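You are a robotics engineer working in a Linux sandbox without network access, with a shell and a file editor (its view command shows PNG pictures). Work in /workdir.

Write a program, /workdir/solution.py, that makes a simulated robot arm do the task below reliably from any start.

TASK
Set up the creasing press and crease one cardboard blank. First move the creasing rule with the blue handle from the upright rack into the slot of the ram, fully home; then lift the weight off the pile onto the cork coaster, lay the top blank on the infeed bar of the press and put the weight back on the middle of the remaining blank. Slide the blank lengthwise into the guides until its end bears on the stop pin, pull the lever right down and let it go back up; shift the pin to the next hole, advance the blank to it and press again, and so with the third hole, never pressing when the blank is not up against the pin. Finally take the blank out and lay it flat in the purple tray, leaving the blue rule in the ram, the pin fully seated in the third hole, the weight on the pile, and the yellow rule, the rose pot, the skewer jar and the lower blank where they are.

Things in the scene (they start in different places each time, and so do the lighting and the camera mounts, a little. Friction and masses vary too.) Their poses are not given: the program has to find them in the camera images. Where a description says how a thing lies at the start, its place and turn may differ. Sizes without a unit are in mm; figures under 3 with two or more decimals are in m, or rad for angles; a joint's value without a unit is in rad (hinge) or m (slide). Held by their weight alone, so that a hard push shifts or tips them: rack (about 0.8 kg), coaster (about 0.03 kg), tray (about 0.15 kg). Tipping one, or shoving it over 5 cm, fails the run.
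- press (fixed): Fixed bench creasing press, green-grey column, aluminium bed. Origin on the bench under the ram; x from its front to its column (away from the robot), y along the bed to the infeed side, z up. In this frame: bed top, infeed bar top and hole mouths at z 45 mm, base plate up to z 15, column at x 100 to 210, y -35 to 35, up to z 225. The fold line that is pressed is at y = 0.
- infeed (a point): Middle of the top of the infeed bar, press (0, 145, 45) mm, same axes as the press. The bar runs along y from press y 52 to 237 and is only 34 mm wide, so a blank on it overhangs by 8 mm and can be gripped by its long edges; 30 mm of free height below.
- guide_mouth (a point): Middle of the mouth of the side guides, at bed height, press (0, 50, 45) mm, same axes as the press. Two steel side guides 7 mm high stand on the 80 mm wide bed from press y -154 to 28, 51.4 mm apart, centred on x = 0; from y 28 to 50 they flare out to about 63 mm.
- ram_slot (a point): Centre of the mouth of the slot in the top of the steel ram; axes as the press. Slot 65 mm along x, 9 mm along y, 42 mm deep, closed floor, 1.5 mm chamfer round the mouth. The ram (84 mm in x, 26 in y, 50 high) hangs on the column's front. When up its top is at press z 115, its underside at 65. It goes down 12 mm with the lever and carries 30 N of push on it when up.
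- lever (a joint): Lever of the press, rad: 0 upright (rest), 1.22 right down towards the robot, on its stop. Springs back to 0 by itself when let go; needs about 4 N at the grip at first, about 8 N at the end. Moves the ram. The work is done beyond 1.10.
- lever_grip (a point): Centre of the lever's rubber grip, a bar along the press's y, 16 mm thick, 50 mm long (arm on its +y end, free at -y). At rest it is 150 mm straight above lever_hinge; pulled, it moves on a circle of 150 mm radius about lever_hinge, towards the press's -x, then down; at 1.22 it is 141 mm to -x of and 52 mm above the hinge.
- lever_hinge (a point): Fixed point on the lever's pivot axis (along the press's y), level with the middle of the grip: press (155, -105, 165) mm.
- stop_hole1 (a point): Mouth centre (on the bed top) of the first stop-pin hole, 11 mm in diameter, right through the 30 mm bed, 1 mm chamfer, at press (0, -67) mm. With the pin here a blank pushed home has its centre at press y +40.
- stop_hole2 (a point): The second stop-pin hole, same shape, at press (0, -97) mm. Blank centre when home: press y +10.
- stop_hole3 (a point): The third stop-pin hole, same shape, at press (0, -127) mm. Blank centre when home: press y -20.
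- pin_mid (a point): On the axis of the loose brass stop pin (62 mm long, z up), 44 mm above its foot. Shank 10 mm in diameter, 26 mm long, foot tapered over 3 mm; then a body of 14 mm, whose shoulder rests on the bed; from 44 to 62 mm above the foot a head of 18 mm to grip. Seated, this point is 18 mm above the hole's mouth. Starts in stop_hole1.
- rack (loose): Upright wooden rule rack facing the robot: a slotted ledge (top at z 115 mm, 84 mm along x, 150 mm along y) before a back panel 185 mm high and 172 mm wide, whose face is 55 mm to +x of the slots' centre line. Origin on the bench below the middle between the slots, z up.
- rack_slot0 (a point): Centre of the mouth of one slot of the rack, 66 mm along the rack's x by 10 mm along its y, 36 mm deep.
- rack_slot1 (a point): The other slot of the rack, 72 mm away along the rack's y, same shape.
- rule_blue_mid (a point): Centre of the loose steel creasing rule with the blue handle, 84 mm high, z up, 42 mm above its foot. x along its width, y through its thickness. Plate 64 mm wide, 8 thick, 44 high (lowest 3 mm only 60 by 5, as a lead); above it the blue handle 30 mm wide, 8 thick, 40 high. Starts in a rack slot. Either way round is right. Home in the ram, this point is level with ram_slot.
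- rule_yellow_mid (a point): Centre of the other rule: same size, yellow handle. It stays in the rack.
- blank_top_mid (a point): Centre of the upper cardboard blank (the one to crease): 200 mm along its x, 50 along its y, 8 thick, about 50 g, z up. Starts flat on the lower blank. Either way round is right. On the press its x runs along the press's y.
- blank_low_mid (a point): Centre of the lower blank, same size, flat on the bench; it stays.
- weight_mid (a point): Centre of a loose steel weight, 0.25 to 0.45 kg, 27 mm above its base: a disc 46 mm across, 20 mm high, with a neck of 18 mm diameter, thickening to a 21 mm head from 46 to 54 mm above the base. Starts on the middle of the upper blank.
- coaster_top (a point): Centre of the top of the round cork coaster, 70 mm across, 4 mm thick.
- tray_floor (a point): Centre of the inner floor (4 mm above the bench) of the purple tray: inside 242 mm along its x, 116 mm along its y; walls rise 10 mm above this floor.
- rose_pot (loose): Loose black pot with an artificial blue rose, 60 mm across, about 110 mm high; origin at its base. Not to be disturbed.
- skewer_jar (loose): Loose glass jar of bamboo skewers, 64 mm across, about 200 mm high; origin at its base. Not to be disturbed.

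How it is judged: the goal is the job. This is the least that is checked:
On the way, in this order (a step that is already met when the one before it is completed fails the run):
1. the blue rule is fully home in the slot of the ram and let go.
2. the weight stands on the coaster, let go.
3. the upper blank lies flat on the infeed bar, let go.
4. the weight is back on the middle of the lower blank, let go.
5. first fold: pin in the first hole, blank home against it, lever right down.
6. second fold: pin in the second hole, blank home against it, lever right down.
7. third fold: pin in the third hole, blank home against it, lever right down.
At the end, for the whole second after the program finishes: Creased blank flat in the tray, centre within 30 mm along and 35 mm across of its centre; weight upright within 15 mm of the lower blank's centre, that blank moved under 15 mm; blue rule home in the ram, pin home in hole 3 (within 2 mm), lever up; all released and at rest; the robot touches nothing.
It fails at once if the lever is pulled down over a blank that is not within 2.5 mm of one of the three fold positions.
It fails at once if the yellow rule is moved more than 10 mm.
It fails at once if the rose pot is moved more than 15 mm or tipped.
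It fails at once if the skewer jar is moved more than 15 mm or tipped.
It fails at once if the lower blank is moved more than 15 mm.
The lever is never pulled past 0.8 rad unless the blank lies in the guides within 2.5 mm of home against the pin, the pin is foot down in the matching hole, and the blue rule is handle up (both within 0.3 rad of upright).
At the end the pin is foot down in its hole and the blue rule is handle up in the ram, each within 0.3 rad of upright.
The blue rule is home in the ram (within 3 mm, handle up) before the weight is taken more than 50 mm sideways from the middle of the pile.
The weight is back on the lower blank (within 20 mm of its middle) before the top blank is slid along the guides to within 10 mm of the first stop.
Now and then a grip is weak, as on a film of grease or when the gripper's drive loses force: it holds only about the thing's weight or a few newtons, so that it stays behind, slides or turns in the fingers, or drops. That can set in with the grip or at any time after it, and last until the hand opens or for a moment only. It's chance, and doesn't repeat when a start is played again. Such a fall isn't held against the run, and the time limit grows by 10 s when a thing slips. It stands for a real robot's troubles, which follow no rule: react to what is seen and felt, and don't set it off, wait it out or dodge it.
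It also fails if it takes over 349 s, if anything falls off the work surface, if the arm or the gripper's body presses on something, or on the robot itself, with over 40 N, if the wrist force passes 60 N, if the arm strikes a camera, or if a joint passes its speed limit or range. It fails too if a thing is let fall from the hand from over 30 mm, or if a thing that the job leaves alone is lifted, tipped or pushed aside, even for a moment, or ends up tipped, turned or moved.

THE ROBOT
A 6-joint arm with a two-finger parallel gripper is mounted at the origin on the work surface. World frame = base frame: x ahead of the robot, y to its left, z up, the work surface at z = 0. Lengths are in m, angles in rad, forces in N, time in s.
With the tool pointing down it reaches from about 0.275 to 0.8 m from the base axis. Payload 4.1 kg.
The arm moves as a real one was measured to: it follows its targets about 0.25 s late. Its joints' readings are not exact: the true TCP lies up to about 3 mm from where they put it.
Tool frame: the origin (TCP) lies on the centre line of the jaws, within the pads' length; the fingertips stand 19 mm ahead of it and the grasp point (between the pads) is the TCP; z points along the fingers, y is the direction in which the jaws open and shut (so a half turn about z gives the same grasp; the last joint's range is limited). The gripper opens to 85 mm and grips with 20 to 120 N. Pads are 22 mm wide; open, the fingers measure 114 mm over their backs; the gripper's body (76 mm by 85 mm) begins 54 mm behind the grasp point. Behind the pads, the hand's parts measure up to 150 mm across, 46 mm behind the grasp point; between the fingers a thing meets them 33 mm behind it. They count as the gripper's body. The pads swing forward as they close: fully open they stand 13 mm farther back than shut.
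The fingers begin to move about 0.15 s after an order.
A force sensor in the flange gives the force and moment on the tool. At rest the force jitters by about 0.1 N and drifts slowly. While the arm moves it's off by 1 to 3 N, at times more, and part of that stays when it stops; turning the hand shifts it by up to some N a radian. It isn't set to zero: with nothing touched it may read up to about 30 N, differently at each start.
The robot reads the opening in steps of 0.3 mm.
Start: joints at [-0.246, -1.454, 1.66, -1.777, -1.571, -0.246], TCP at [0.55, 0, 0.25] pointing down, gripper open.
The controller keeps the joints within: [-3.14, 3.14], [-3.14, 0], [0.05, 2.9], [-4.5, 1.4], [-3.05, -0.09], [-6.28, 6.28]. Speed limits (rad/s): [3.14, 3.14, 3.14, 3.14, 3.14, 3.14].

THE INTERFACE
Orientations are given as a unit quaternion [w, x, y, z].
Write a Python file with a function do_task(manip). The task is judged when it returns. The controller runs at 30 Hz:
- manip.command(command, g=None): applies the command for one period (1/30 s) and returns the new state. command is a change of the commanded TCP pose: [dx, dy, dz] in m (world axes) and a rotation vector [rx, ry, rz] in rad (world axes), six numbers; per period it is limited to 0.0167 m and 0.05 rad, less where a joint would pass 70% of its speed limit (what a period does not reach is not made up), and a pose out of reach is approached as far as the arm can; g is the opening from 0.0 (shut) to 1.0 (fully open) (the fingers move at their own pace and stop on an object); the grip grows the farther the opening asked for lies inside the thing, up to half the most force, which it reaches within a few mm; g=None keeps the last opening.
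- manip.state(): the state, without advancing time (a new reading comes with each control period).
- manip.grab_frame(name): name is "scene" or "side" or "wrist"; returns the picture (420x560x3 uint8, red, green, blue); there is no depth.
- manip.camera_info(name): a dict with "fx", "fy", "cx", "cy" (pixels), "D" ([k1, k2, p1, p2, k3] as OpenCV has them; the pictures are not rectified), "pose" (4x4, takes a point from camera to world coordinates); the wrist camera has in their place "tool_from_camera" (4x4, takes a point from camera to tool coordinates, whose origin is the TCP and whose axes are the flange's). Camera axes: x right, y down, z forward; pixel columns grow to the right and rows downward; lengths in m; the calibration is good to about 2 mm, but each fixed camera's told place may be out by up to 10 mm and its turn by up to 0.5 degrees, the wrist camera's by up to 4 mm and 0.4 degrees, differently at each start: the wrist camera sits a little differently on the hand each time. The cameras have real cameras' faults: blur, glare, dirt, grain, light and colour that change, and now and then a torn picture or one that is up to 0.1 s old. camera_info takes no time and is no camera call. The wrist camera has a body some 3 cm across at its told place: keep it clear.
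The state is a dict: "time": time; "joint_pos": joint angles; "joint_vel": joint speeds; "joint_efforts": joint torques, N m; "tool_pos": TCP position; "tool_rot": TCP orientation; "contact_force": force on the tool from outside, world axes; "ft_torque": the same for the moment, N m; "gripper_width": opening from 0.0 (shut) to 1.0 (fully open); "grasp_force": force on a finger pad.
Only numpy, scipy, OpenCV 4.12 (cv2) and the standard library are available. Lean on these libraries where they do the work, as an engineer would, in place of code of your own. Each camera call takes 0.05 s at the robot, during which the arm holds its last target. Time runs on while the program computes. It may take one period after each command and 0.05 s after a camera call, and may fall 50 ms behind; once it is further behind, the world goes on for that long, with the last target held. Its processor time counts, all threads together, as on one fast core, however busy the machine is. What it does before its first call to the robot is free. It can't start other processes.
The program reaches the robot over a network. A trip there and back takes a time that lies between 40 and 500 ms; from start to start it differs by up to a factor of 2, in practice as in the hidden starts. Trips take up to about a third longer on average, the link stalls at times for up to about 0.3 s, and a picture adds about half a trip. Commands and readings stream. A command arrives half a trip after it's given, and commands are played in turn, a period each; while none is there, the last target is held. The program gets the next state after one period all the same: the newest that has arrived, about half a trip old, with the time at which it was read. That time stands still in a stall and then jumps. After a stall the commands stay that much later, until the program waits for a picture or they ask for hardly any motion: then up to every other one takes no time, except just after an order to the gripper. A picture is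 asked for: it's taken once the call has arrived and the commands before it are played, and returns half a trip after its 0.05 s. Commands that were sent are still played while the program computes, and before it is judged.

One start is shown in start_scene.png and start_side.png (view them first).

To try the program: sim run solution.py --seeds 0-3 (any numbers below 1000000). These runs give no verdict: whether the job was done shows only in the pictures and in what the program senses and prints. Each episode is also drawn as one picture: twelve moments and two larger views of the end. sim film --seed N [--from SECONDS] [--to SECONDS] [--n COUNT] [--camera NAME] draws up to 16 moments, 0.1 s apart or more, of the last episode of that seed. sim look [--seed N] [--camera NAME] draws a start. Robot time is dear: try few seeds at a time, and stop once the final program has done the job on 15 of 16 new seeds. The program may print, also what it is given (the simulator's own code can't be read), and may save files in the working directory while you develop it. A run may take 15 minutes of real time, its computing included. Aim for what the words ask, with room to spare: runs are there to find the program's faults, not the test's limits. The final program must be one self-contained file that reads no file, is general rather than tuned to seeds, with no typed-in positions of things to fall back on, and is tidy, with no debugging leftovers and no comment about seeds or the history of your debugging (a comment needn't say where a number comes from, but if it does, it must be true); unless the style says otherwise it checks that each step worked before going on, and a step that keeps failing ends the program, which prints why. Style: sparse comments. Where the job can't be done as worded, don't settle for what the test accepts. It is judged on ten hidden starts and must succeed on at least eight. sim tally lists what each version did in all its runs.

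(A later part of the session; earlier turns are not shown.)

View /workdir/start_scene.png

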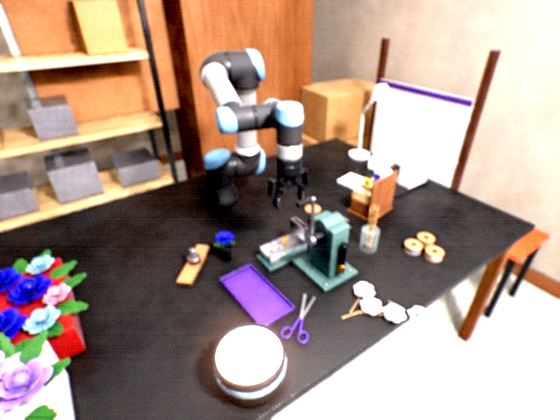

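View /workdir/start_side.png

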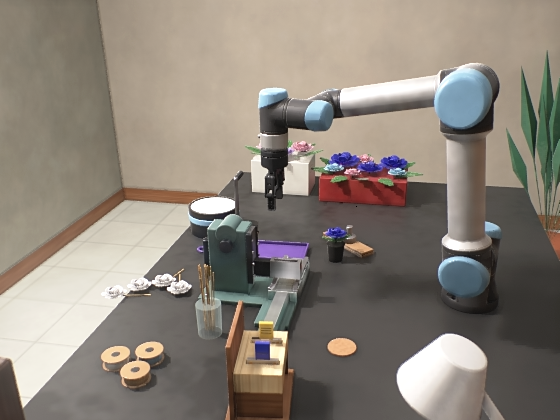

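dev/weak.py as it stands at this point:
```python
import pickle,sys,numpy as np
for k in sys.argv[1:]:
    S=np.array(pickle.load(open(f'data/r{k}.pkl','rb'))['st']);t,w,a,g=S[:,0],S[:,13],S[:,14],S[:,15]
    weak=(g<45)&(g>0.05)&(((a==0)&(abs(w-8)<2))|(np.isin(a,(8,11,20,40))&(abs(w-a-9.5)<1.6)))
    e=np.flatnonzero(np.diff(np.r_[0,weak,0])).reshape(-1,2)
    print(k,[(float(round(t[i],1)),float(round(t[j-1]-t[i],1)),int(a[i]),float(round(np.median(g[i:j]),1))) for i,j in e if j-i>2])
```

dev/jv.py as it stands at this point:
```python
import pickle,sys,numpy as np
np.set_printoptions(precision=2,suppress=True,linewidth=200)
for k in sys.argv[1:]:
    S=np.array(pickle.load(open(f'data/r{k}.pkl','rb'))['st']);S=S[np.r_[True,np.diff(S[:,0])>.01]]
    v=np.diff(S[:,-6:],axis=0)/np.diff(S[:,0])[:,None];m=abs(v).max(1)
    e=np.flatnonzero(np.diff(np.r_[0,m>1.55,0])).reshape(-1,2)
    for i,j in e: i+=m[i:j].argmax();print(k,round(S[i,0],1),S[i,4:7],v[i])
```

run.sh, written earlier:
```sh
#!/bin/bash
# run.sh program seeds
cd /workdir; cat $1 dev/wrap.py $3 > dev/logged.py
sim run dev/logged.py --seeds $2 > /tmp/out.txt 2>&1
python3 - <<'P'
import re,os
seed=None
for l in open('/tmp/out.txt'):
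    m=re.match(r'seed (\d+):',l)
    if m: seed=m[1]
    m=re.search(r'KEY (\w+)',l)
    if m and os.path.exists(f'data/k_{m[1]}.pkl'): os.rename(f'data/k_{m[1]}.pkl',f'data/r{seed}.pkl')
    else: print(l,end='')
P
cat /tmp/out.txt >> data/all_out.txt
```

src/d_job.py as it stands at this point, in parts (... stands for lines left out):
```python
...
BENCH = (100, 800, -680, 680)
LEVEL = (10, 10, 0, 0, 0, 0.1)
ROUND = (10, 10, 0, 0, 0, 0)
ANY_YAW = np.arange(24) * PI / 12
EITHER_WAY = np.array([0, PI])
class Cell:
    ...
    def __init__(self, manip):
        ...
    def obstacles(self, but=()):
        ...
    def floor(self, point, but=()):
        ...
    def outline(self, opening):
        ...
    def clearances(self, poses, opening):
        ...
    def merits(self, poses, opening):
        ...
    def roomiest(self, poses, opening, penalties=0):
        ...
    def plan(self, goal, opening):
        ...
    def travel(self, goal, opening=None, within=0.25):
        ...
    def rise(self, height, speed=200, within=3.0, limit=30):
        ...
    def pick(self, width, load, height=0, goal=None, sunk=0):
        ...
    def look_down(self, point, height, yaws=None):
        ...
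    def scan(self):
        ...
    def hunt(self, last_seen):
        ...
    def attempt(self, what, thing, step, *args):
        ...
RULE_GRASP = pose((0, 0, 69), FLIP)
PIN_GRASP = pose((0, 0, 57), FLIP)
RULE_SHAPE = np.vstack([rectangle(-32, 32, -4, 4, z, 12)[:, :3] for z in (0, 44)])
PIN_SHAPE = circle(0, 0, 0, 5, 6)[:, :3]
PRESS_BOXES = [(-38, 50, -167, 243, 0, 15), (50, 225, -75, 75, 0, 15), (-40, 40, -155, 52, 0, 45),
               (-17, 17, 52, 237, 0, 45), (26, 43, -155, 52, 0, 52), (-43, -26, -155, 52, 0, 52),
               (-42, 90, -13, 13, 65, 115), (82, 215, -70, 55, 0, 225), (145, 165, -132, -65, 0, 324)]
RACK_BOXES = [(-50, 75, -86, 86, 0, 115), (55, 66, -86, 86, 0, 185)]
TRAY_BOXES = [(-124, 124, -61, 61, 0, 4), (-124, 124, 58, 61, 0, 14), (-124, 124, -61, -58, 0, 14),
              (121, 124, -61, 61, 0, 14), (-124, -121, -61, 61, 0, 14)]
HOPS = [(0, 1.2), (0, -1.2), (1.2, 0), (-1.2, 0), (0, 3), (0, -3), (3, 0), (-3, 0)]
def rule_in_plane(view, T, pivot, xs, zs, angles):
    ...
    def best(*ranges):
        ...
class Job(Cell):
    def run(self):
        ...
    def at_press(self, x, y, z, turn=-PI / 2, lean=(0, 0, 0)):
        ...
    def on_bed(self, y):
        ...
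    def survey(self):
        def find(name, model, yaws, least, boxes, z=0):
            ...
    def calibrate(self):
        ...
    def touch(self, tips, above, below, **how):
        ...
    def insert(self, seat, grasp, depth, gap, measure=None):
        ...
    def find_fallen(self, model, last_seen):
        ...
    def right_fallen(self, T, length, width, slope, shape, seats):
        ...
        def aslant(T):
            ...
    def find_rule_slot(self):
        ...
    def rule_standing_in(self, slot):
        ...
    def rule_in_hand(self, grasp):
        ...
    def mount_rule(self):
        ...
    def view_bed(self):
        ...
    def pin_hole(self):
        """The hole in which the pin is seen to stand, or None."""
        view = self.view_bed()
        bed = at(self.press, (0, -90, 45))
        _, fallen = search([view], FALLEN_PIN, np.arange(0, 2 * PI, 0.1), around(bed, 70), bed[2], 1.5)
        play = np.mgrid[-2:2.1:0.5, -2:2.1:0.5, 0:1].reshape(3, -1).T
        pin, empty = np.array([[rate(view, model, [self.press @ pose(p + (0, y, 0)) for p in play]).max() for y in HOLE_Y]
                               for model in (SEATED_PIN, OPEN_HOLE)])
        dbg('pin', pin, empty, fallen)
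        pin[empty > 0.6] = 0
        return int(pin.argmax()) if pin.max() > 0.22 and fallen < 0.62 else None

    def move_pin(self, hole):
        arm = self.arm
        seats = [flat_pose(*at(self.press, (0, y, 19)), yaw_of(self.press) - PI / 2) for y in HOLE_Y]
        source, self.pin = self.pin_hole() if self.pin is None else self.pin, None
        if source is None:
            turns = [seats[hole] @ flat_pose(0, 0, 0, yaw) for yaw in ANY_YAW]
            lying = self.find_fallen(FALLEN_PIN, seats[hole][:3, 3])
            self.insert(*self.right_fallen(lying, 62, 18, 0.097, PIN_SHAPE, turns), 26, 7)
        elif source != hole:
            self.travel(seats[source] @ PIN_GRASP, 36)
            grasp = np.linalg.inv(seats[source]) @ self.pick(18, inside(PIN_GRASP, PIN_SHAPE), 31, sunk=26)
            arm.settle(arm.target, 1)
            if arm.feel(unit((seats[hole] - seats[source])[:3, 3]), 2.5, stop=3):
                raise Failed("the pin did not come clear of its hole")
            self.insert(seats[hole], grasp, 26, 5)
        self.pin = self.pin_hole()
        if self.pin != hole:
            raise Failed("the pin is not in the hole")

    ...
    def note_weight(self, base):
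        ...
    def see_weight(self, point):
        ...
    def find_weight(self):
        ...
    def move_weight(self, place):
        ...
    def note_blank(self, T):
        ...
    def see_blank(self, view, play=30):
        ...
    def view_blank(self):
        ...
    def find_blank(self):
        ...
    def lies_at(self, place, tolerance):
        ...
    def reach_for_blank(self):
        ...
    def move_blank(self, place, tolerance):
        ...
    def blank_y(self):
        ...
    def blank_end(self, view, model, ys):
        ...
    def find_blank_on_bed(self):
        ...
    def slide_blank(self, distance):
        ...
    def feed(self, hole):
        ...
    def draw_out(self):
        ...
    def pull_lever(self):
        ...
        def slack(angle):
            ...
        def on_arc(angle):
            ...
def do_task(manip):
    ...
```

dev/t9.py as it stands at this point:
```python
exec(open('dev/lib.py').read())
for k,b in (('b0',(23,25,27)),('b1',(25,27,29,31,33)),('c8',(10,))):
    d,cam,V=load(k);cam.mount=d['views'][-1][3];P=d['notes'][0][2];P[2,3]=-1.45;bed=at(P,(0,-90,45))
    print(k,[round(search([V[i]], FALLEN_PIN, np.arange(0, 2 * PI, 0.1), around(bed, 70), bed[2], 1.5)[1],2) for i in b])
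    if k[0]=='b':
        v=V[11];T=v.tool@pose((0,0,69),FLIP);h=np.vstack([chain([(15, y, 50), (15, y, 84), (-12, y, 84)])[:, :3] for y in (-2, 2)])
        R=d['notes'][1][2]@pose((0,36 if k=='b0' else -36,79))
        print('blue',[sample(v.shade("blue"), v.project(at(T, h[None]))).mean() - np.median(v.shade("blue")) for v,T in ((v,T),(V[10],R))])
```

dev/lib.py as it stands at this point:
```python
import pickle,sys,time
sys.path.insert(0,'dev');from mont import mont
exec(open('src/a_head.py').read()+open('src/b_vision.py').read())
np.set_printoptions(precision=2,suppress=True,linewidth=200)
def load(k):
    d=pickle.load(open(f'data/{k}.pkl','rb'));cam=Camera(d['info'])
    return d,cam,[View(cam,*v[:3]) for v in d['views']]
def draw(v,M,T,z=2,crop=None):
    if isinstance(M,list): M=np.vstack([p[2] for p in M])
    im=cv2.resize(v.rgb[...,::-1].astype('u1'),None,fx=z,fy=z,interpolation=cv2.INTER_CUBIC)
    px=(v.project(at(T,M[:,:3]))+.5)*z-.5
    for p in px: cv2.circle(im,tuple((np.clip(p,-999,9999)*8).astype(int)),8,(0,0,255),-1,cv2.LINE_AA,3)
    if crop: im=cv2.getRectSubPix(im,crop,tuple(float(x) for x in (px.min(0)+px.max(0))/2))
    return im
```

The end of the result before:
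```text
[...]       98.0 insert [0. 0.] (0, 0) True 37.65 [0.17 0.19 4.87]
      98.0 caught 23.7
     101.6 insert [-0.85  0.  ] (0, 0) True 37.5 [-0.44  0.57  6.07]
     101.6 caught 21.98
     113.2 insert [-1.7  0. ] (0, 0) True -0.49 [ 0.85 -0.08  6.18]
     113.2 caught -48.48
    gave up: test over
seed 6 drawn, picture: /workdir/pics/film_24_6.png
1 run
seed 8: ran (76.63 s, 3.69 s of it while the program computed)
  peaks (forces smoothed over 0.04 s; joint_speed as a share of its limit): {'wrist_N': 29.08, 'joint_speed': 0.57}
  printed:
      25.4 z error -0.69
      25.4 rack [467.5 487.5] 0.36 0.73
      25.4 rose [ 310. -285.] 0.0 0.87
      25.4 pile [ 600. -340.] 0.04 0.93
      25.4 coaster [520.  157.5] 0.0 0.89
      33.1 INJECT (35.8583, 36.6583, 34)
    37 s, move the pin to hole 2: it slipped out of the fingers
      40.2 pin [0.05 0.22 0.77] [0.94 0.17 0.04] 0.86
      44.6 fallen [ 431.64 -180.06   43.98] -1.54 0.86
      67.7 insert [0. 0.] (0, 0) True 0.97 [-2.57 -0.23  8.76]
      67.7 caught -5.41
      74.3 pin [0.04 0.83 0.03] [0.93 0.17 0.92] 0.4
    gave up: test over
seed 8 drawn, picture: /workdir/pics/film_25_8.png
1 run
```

```bash
cd /workdir; python3 - <<'E'
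exec(open('dev/ed.py').read())
e=Ed('src/d_job.py')
e.r('fallen < 0.62','fallen < 0.68')
e.r('''        source, self.pin = self.pin_hole() if self.pin is None else self.pin, None
''','''        if self.pin is None:
            self.pin, self.blank_sure = self.pin_hole(), False
        source, self.pin = self.pin, None
''').w()
E
cat src/*.py > /tmp/p.py; dev/run.sh /tmp/p.py 8-13 | grep -v -e ' rose \[' -e 'in guides' -e 'lever True' -e caught -e '  rule \[' -e ' tray \['; python3 dev/weak.py 8 9 10 11 12 13;python3 dev/jv.py 8 9 10 11 12 13
```

```text
seed 8: ran (247.26 s, 3.84 s of it while the program computed)
  peaks (forces smoothed over 0.04 s; joint_speed as a share of its limit): {'wrist_N': 29.08, 'joint_speed': 0.51}
  printed:
       9.3 press [430.  -62.5] 0.06 0.91
      20.7 press [427.96 -66.19  -0.32] 0.04 0.94 [ 2.04  0.63 -0.32]
      25.4 z error -0.7
      25.4 rack [467.5 487.5] 0.36 0.73
      25.4 pile [ 600. -340.] 0.04 0.93
      25.4 coaster [520.  157.5] 0.0 0.89
      25.4 jar [685. 355.] 0.0 0.46
      31.1 rack [463.96 491.11  -1.02] 1.0 [-25.71  66.61]
      49.1 insert [0. 0.] (0, 0) True 0.5 [0.52 0.66 9.34]
      53.0 weight [ 598.1  -344.7    14.98] [-1.9 -4.7  0. ] 0.74
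      67.8 weight down True [ 0.08 -0.01 45.51]
      70.2 weight [520.   157.6    2.98] [0.  0.1 0. ] 0.8
      73.8 blank [ 598.46 -342.51    6.98] [-1.64 -2.45  0.  ] -0.01 1.0
      78.0 top -0.58
      90.1 blank down True [-0.01  0.16 18.49]
      92.7 blank [422.42  82.32  43.91] [-1.6   0.69  0.  ] -0.0 1.0
      94.2 weight [519.7  158.3    2.98] [-0.3  0.7  0. ] 0.75
     109.2 weight down True [ 0.05 -0.06 44.95]
     111.7 weight [ 600.4  -340.3     6.98] [ 0.4 -0.3  0. ] 0.77
     119.3 slid [-0.84 -0.21 -0.5 ]
     128.0 fed True -0.75 [-0.53  4.34 -0.06]
     155.9 insert [0. 0.] (0, 0) True 0.03 [-0.49  0.7   8.81]
     158.8 pin [-0.09  0.85  0.04] [0.93 0.11 0.93] 0.45
     164.8 fed True -0.65 [0.34 3.53 0.51]
     192.6 insert [0. 0.] (0, 0) True 0.05 [-0.37  0.12  6.87]
     195.6 pin [ 0.01 -0.08  0.84] [0.01 0.93 0.24] 0.46
     201.7 fed True -0.83 [-0.93  4.06  0.77]
     220.2 slid [-0.12 -1.43  0.19]
     227.5 slid [-0.17 -0.32  0.35]
     231.1 blank [422.2   78.21  43.91] [0.5 0.3 0. ] -0.0 1.0
     243.4 blank down True [-0.01  0.1  17.85]
     245.9 blank [ 443.95 -513.27    2.98] [-1.5   0.68  0.  ] 0.0 1.0
    done
seed 9: ran (244.32 s, 3.88 s of it while the program computed)
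  peaks (forces smoothed over 0.04 s; joint_speed as a share of its limit): {'wrist_N': 27.42, 'joint_speed': 0.49}
  printed:
       9.1 press [507.5 -12.5] 0.03 0.9
      20.1 press [509.71 -10.33  -0.54] 0.04 0.93 [ 1.3  -1.14 -0.54]
      24.7 z error -0.71
      24.7 rack [500. 365.] 0.09 0.76
      24.7 pile [ 412.5 -297.5] 1.44 0.93
      24.7 coaster [365. 315.] 0.0 0.93
      24.7 jar [657.5 255. ] 0.0 0.45
      30.2 rack [496.56 369.54  -1.25] 1.0 [ 71.1  -24.81]
      43.2 insert [0. 0.] (0, 0) True 38.86 [-0.41 -0.14  7.15]
      51.2 insert [-0.85  0.  ] (0, 0) True 0.3 [ 0.78 -0.27  6.67]
      54.2 weight [ 409.6  -291.8    14.75] [-2.9  5.7  0. ] 0.76
      68.2 weight down True [ 0.06 -0.   45.18]
      70.5 weight [364.4  316.4    2.75] [-0.6  1.4  0. ] 0.76
      73.2 blank [ 410.05 -298.88    6.75] [-1.69  2.25  0.  ] 0.02 1.0
      77.0 top -0.01
      88.6 blank down True [ 0.01  0.07 18.46]
      91.1 blank [504.26 137.01  43.71] [-0.43  0.84  0.  ] 0.0 1.0
      93.3 weight [363.4  315.7    2.75] [-1.  -0.7  0. ] 0.72
     106.7 weight down True [ 0.06 -0.09 49.09]
     109.1 weight [ 415.2  -297.8     6.75] [ 2.7 -0.3  0. ] 0.78
     115.5 slid [-1.92  0.45 -0.22]
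     124.1 fed True -1.01 [-0.26  4.19 -0.36]
     136.2 room [512.58 -77.27  74.77] [3.81]
     151.7 insert [0. 0.] (0, 0) True -0.04 [-2.44  1.09 11.35]
     154.5 pin [-0.04  0.85  0.04] [0.88 0.17 0.92] 0.45
     160.7 fed True -1.07 [-0.76  3.55  0.5 ]
     172.6 room [ 513.86 -107.24   74.78] [-2.9]
     188.3 insert [0. 0.] (0, 0) True 0.03 [-1.08  0.16  6.71]
     191.2 pin [ 0.07 -0.08  0.83] [-0.17  0.88  0.37] 0.47
     197.2 fed True -1.12 [-0.56  3.46  0.4 ]
     215.9 slid [ 0.04 -0.23  0.94]
     223.2 slid [-0.06 -0.39  0.61]
     226.7 blank [503.98 133.4   43.71] [1.16 0.41 0.  ] -0.01 1.0
     238.8 blank down True [ 0.04 -0.05 18.07]
     242.9 blank [ 599.79 -400.1     2.75] [-0.21 -0.09  0.  ] 0.0 1.0
    done
seed 10: ran (239.75 s, 3.87 s of it while the program computed)
  peaks (forces smoothed over 0.04 s; joint_speed as a share of its limit): {'wrist_N': 30.16, 'joint_speed': 0.49}
  printed:
       8.9 press [530.  -27.5] -0.06 0.94
      20.0 press [526.08 -29.18  -1.78] -0.06 0.92 [ 3.9   1.73 -1.78]
      24.2 z error 0.33
      24.2 rack [442.5 387.5] -0.12 0.85
      24.2 pile [ 380. -445.] 2.68 0.92
      24.2 coaster [420.  102.5] 0.0 0.93
      24.2 jar [685.  317.5] 0.0 0.45
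      30.1 rack [439.69 389.87  -1.45] 1.0 [ 79.25 -32.02]
      47.9 insert [0. 0.] (0, 0) True 0.23 [ 0.15 -0.3   6.69]
      51.2 weight [ 373.3  -442.6    14.55] [-6.7  2.4  0. ] 0.81
      64.9 weight down True [ 0.06 -0.03 45.58]
      67.2 weight [420.4  102.9    2.55] [0.4 0.4 0. ] 0.7
      69.7 blank [ 376.84 -446.7     6.55] [2.07 2.93 0.  ] -0.02 1.0
      73.4 top 0.04
      85.6 blank down True [-0.03  0.06 18.4 ]
      88.0 blank [535.35 120.14  43.74] [-2.66  0.71  0.  ] -0.0 1.0
      89.5 weight [420.5  102.6    2.55] [ 0.1 -0.3  0. ] 0.74
     102.8 weight down True [ 0.02 -0.06 44.85]
     105.1 weight [ 380.7  -444.6     6.55] [0.7 0.4 0. ] 0.84
     111.6 slid [-1.69  1.04  0.87]
     120.0 fed True -1.11 [ 0.17  3.3  -0.13]
    135 s: the grip went weak
     149.9 insert [0. 0.] (0, 0) True 0.14 [-0.34 -0.39  6.26]
     152.8 pin [-0.16  0.88  0.04] [0.92 0.16 0.94] 0.46
     158.8 fed True -1.15 [0.08 4.05 0.32]
     185.7 insert [0. 0.] (0, 0) True 0.09 [-0.13 -0.02  6.21]
     188.6 pin [ 0.04 -0.08  0.85] [0.01 0.91 0.34] 0.49
     194.6 fed True -1.21 [0.14 4.42 1.16]
     212.3 slid [-0.54 -0.09  0.11]
     219.6 slid [ 0.07  0.51 -0.42]
     223.1 blank [534.68 114.53  43.74] [-0.02  0.37  0.  ] -0.0 1.0
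     234.2 blank down True [-0.04  0.03 18.45]
     238.4 blank [ 581.37 -352.55    2.55] [1.13 0.07 0.  ] 0.0 1.0
    done
seed 11: stopped at 58.27 s: the arm or the gripper's body pressed on something with over 40 N (arm wrist1 on lever_c3) (58.27 s, 3.59 s of it while the program computed)
  peaks (forces smoothed over 0.04 s; joint_speed as a share of its limit): {'wrist_N': 27.75, 'joint_speed': 0.5}
  printed:
       9.1 press [ 415.  -117.5] -0.09 0.93
      20.4 press [ 417.03 -121.73   -1.42] -0.08 0.94 [ 4.16 -1.71 -1.41]
      24.7 z error 0.36
      24.7 rack [575. 380.] -0.03 0.76
      24.7 pile [ 617.5 -312.5] 2.72 0.92
      24.7 coaster [487.5 220. ] 0.0 0.92
      24.7 jar [642.5 235. ] 0.0 0.44
      30.3 rack [574.76 381.92  -1.06] 1.0 [ 66.38 -37.17]
    33 s: the grip went weak
      51.5 insert [0. 0.] (0, 0) True 0.57 [ 1.56 -0.15  7.51]
      55.8 weight [ 612.6  -315.2    14.94] [-4.9 -2.7  0. ] 0.76
      55.8 room [ 612.6  -315.2    59.94] [-1.8]
seed 12: ran (240.65 s, 3.77 s of it while the program computed)
  peaks (forces smoothed over 0.04 s; joint_speed as a share of its limit): {'wrist_N': 28.19, 'joint_speed': 0.49}
  printed:
       8.9 press [545. -20.] -0.06 0.93
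      19.8 press [543.08 -18.98   0.01] -0.05 0.89 [0.07 0.07 0.01]
      24.5 z error -1.25
      24.5 rack [422.5 500. ] -0.36 0.68
      24.5 pile [ 425.  -517.5] 2.12 0.9
      24.5 coaster [420. 185.] 0.0 0.94
      24.5 jar [682.5 322.5] 0.0 0.41
      30.4 rack [418.91 502.64  -1.24] 1.0 [ 78.9  -52.98]
      48.2 insert [0. 0.] (0, 0) True 0.3 [0.55 0.08 6.92]
      51.6 weight [ 421.4  -513.8    14.76] [-3.6  3.7  0. ] 0.77
      65.9 weight down True [ 0.01 -0.01 45.56]
      68.2 weight [418.7  184.7    2.76] [-1.3 -0.3  0. ] 0.78
      71.1 blank [ 422.57 -518.51    6.76] [0.41 2.6  0.  ] 0.01 1.0
      74.9 top -0.31
      87.2 blank down True [-0.03  0.11 18.51]
      89.7 blank [551.64 130.1   43.59] [-2.27  0.82  0.  ] 0.0 1.0
      91.2 weight [418.7  185.1    2.76] [0.  0.4 0. ] 0.76
     105.0 weight down True [ 0.01 -0.05 44.75]
     107.3 weight [ 426.4  -517.1     6.76] [1.4 0.4 0. ] 0.8
     114.1 slid [-2.    1.4  -0.84]
     122.5 fed True -0.87 [ 0.01  3.01 -0.1 ]
     149.2 insert [0. 0.] (0, 0) True 0.01 [-0.11  0.17  6.58]
     152.0 pin [-0.15  0.87  0.05] [0.86 0.02 0.94] 0.47
     158.1 fed True -0.92 [0.05 3.64 0.31]
     169.9 room [ 538.06 -115.82   74.87] [-2.81]
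    173 s: the grip went weak
     187.8 insert [0. 0.] (0, 0) True 0.01 [-0.76  0.31  6.64]
     190.7 pin [-0.01 -0.08  0.83] [ 0.08  0.87 -0.  ] 0.48
     196.6 fed True -0.99 [ 0.03  3.13 -0.09]
     215.1 slid [-0.24 -0.37  1.61]
     222.3 slid [ 0.29 -1.28  1.39]
     225.8 blank [551.   124.56  43.59] [0.8  0.47 0.  ] -0.01 1.0
     236.7 blank down True [ 0.04 -0.06 18.45]
     239.3 blank [ 407.62 -285.49    2.76] [ 0.1  -0.49  0.  ] 0.0 1.0
    done
seed 13: stopped at 56.16 s: the arm or the gripper's body pressed on something with over 40 N (arm wrist2 on lever_c3) (56.16 s, 3.48 s of it while the program computed)
  peaks (forces smoothed over 0.04 s; joint_speed as a share of its limit): {'wrist_N': 26.08, 'joint_speed': 0.49}
  printed:
       9.2 press [450.   -7.5] -0.03 0.92
      20.3 press [452.52  -8.67  -0.04] -0.04 0.92 [ 1.62 -1.9  -0.04]
      25.1 z error -1.19
      25.1 rack [560. 365.] -0.42 0.72
      25.1 pile [ 610. -195.] 0.44 0.9
      25.1 coaster [360. 240.] 0.0 0.94
      25.1 jar [700. 320.] 0.0 0.45
      30.7 rack [559.17 368.32  -1.22] 0.88 [ 83.79 -18.82]
      48.8 insert [0. 0.] (0, 0) True 0.51 [ 0.91 -0.47  8.49]
      52.5 weight [ 612.7  -190.6    14.78] [2.7 4.4 0. ] 0.86
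      52.5 room [ 612.7  -190.6    59.78] [0.02]
seed 8 drawn, picture: /workdir/pics/film_31_8.png
seed 9 drawn, picture: /workdir/pics/film_31_9.png
seed 10 drawn, picture: /workdir/pics/film_31_10.png
seed 11 drawn, picture: /workdir/pics/film_31_11.png
seed 12 drawn, picture: /workdir/pics/film_31_12.png
seed 13 drawn, picture: /workdir/pics/film_31_13.png
6 run
8 []
9 []
10 [(135.2, 1.4, 8, 2.1), (210.3, 2.0, 40, 25.4)]
11 [(33.3, 1.8, 0, 32.7)]
12 [(173.4, 1.3, 8, 2.5)]
13 []
8 30.0 [427.53 380.44 228.96] [ 0.69  0.47 -0.54 -0.17 -0.31  1.61]
8 94.9 [531.63 180.93 119.48] [-0.33 -0.04  0.41 -0.41  0.46 -1.57]
9 29.1 [474.01 313.36 228.58] [ 0.52  0.14 -0.18 -0.17 -0.32  1.55]
9 110.3 [ 426.62 -119.43  178.44] [ 0.84  0.17 -0.21  0.23 -0.31  1.55]
9 110.3 [ 432.32 -101.08  178.51] [ 0.83  0.21 -0.25  0.26 -0.28  1.55]
10 29.0 [436.64 342.01 227.45] [ 0.59  0.17 -0.23 -0.02 -0.37  1.56]
11 29.2 [513.53 302.44 227.79] [ 0.58  0.45 -0.56 -0.07 -0.35  1.59]
12 29.2 [444.22 401.32 232.92] [ 0.57  0.27 -0.35  0.06 -0.34  1.55]
12 29.4 [428.22 450.51 237.15] [ 0.55  0.37 -0.53  0.27 -0.36  1.56]
13 29.7 [520.83 335.85 231.67] [ 0.41  0.36 -0.51  0.16 -0.38  1.56]
```

View /workdir/pics/film_31_11.png

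View /workdir/pics/film_31_13.png

```bash
cd /workdir; cp data/r11.pkl data/e11.pkl; cp data/r13.pkl data/e13.pkl; cat > dev/t10.py <<'E'
exec(open('dev/lib.py').read())
def frames(q,p):
    d1,a2,a3,d4,d5,d6=p;T=flat_pose(0,0,0,PI)@flat_pose(0,0,0,0);F=[]
    for th,d,a,al in zip(q,(d1,0,0,d4,d5,d6),(0,-a2,-a3,0,0,0),(PI/2,0,0,PI/2,-PI/2,0)):
        T=T@flat_pose(0,0,d,th)@pose((a,0,0),rot((al,0,0)));F.append(T)
    return F
S=np.array(pickle.load(open('data/r6.pkl','rb'))['st'])[::40]
r=least_squares(lambda p:np.concatenate([frames(s[-6:],p)[-1][:3,3]-s[4:7] for s in S]),[162.5,425,392,133,100,254]);print(r.x,abs(r.fun).max())
for k in ('e11','e13'):
    d=pickle.load(open(f'data/{k}.pkl','rb'));S=np.array(d['st']);P=d['notes'][0][2]
    for s in S[-4:]: print(s[0],s[1:10])
    print(np.array([inside(P,F[:3,3]) for F in frames(S[-1,-6:],r.x)]))
E
python3 dev/t10.py; sim look --seed 13 --camera side
```

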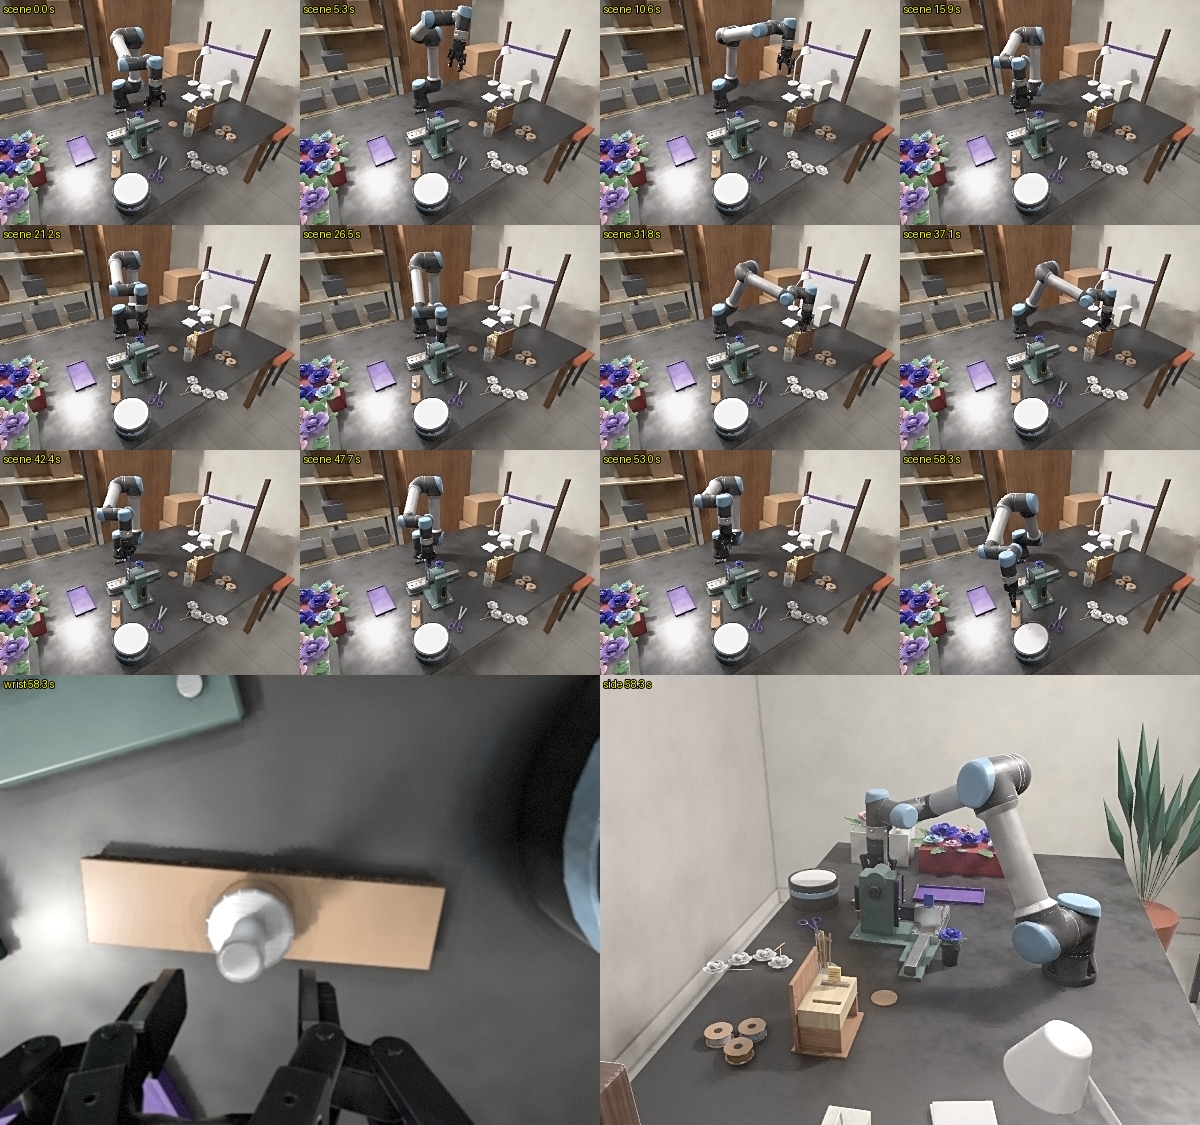

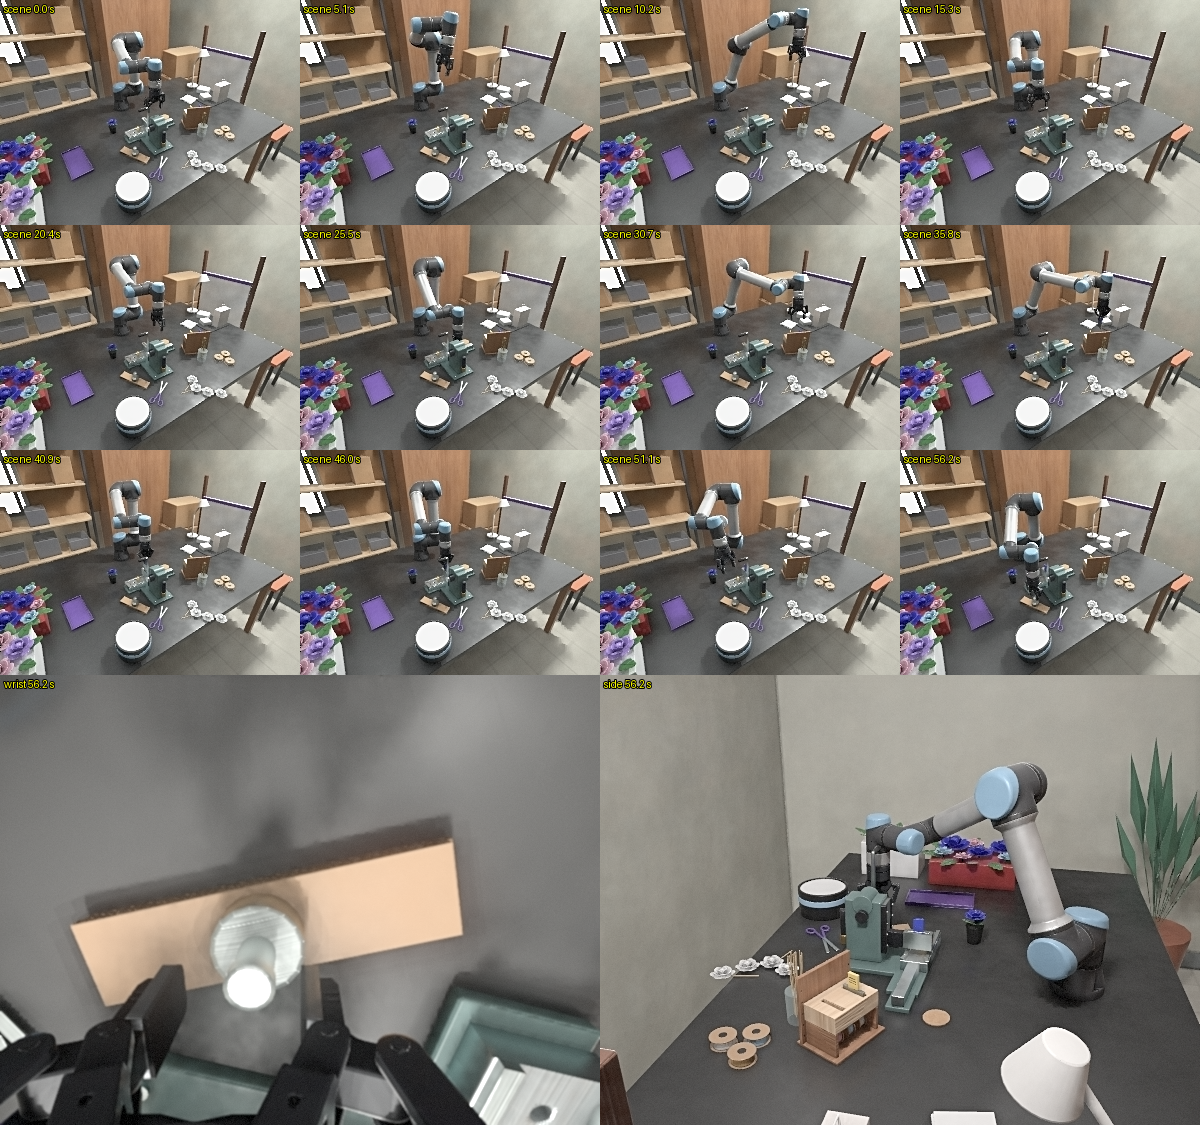

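```text
[163.  425.  392.  134.  100.  254.4] 2.5579538487363607e-13
58.125 [ 612.6  -315.2    61.34  614.37 -316.61  142.26   -4.9     5.07   -4.53]
58.1583 [ 612.6  -315.2    59.94  614.32 -316.57  131.31   -3.94    6.67   -5.22]
58.1917 [ 612.6  -315.2    59.94  614.22 -316.49  120.79   -4.61    7.09   -4.16]
58.225 [ 612.6  -315.2    59.94  614.08 -316.38  110.92   -4.9     6.92   -3.19]
[[-425.46   88.76  163.93]
 [-243.05  -34.39  527.51]
 [  53.58 -234.05  366.85]
 [ 128.44 -122.9   366.94]
 [ 211.38 -178.77  366.97]
 [ 211.53 -178.66  112.57]]
56.0 [ 612.7  -190.6    59.78  614.75 -191.75  126.93    2.21   20.01    4.85]
56.0333 [ 612.7  -190.6    59.78  614.61 -191.67  116.62    1.55   19.19    5.53]
56.0667 [ 612.7  -190.6    59.78  614.42 -191.57  107.05    2.28   19.1     5.85]
56.1 [ 612.7  -190.6    59.78  614.2  -191.46   98.4     0.81   18.84    4.94]
[[-452.5    -9.06  163.06]
 [-285.57  -94.2   544.52]
 [  18.96 -250.01  353.06]
 [  79.96 -130.7   353.  ]
 [ 168.99 -176.22  352.92]
 [ 168.75 -176.23   98.52]]
picture: /workdir/pics/look_11.png
```

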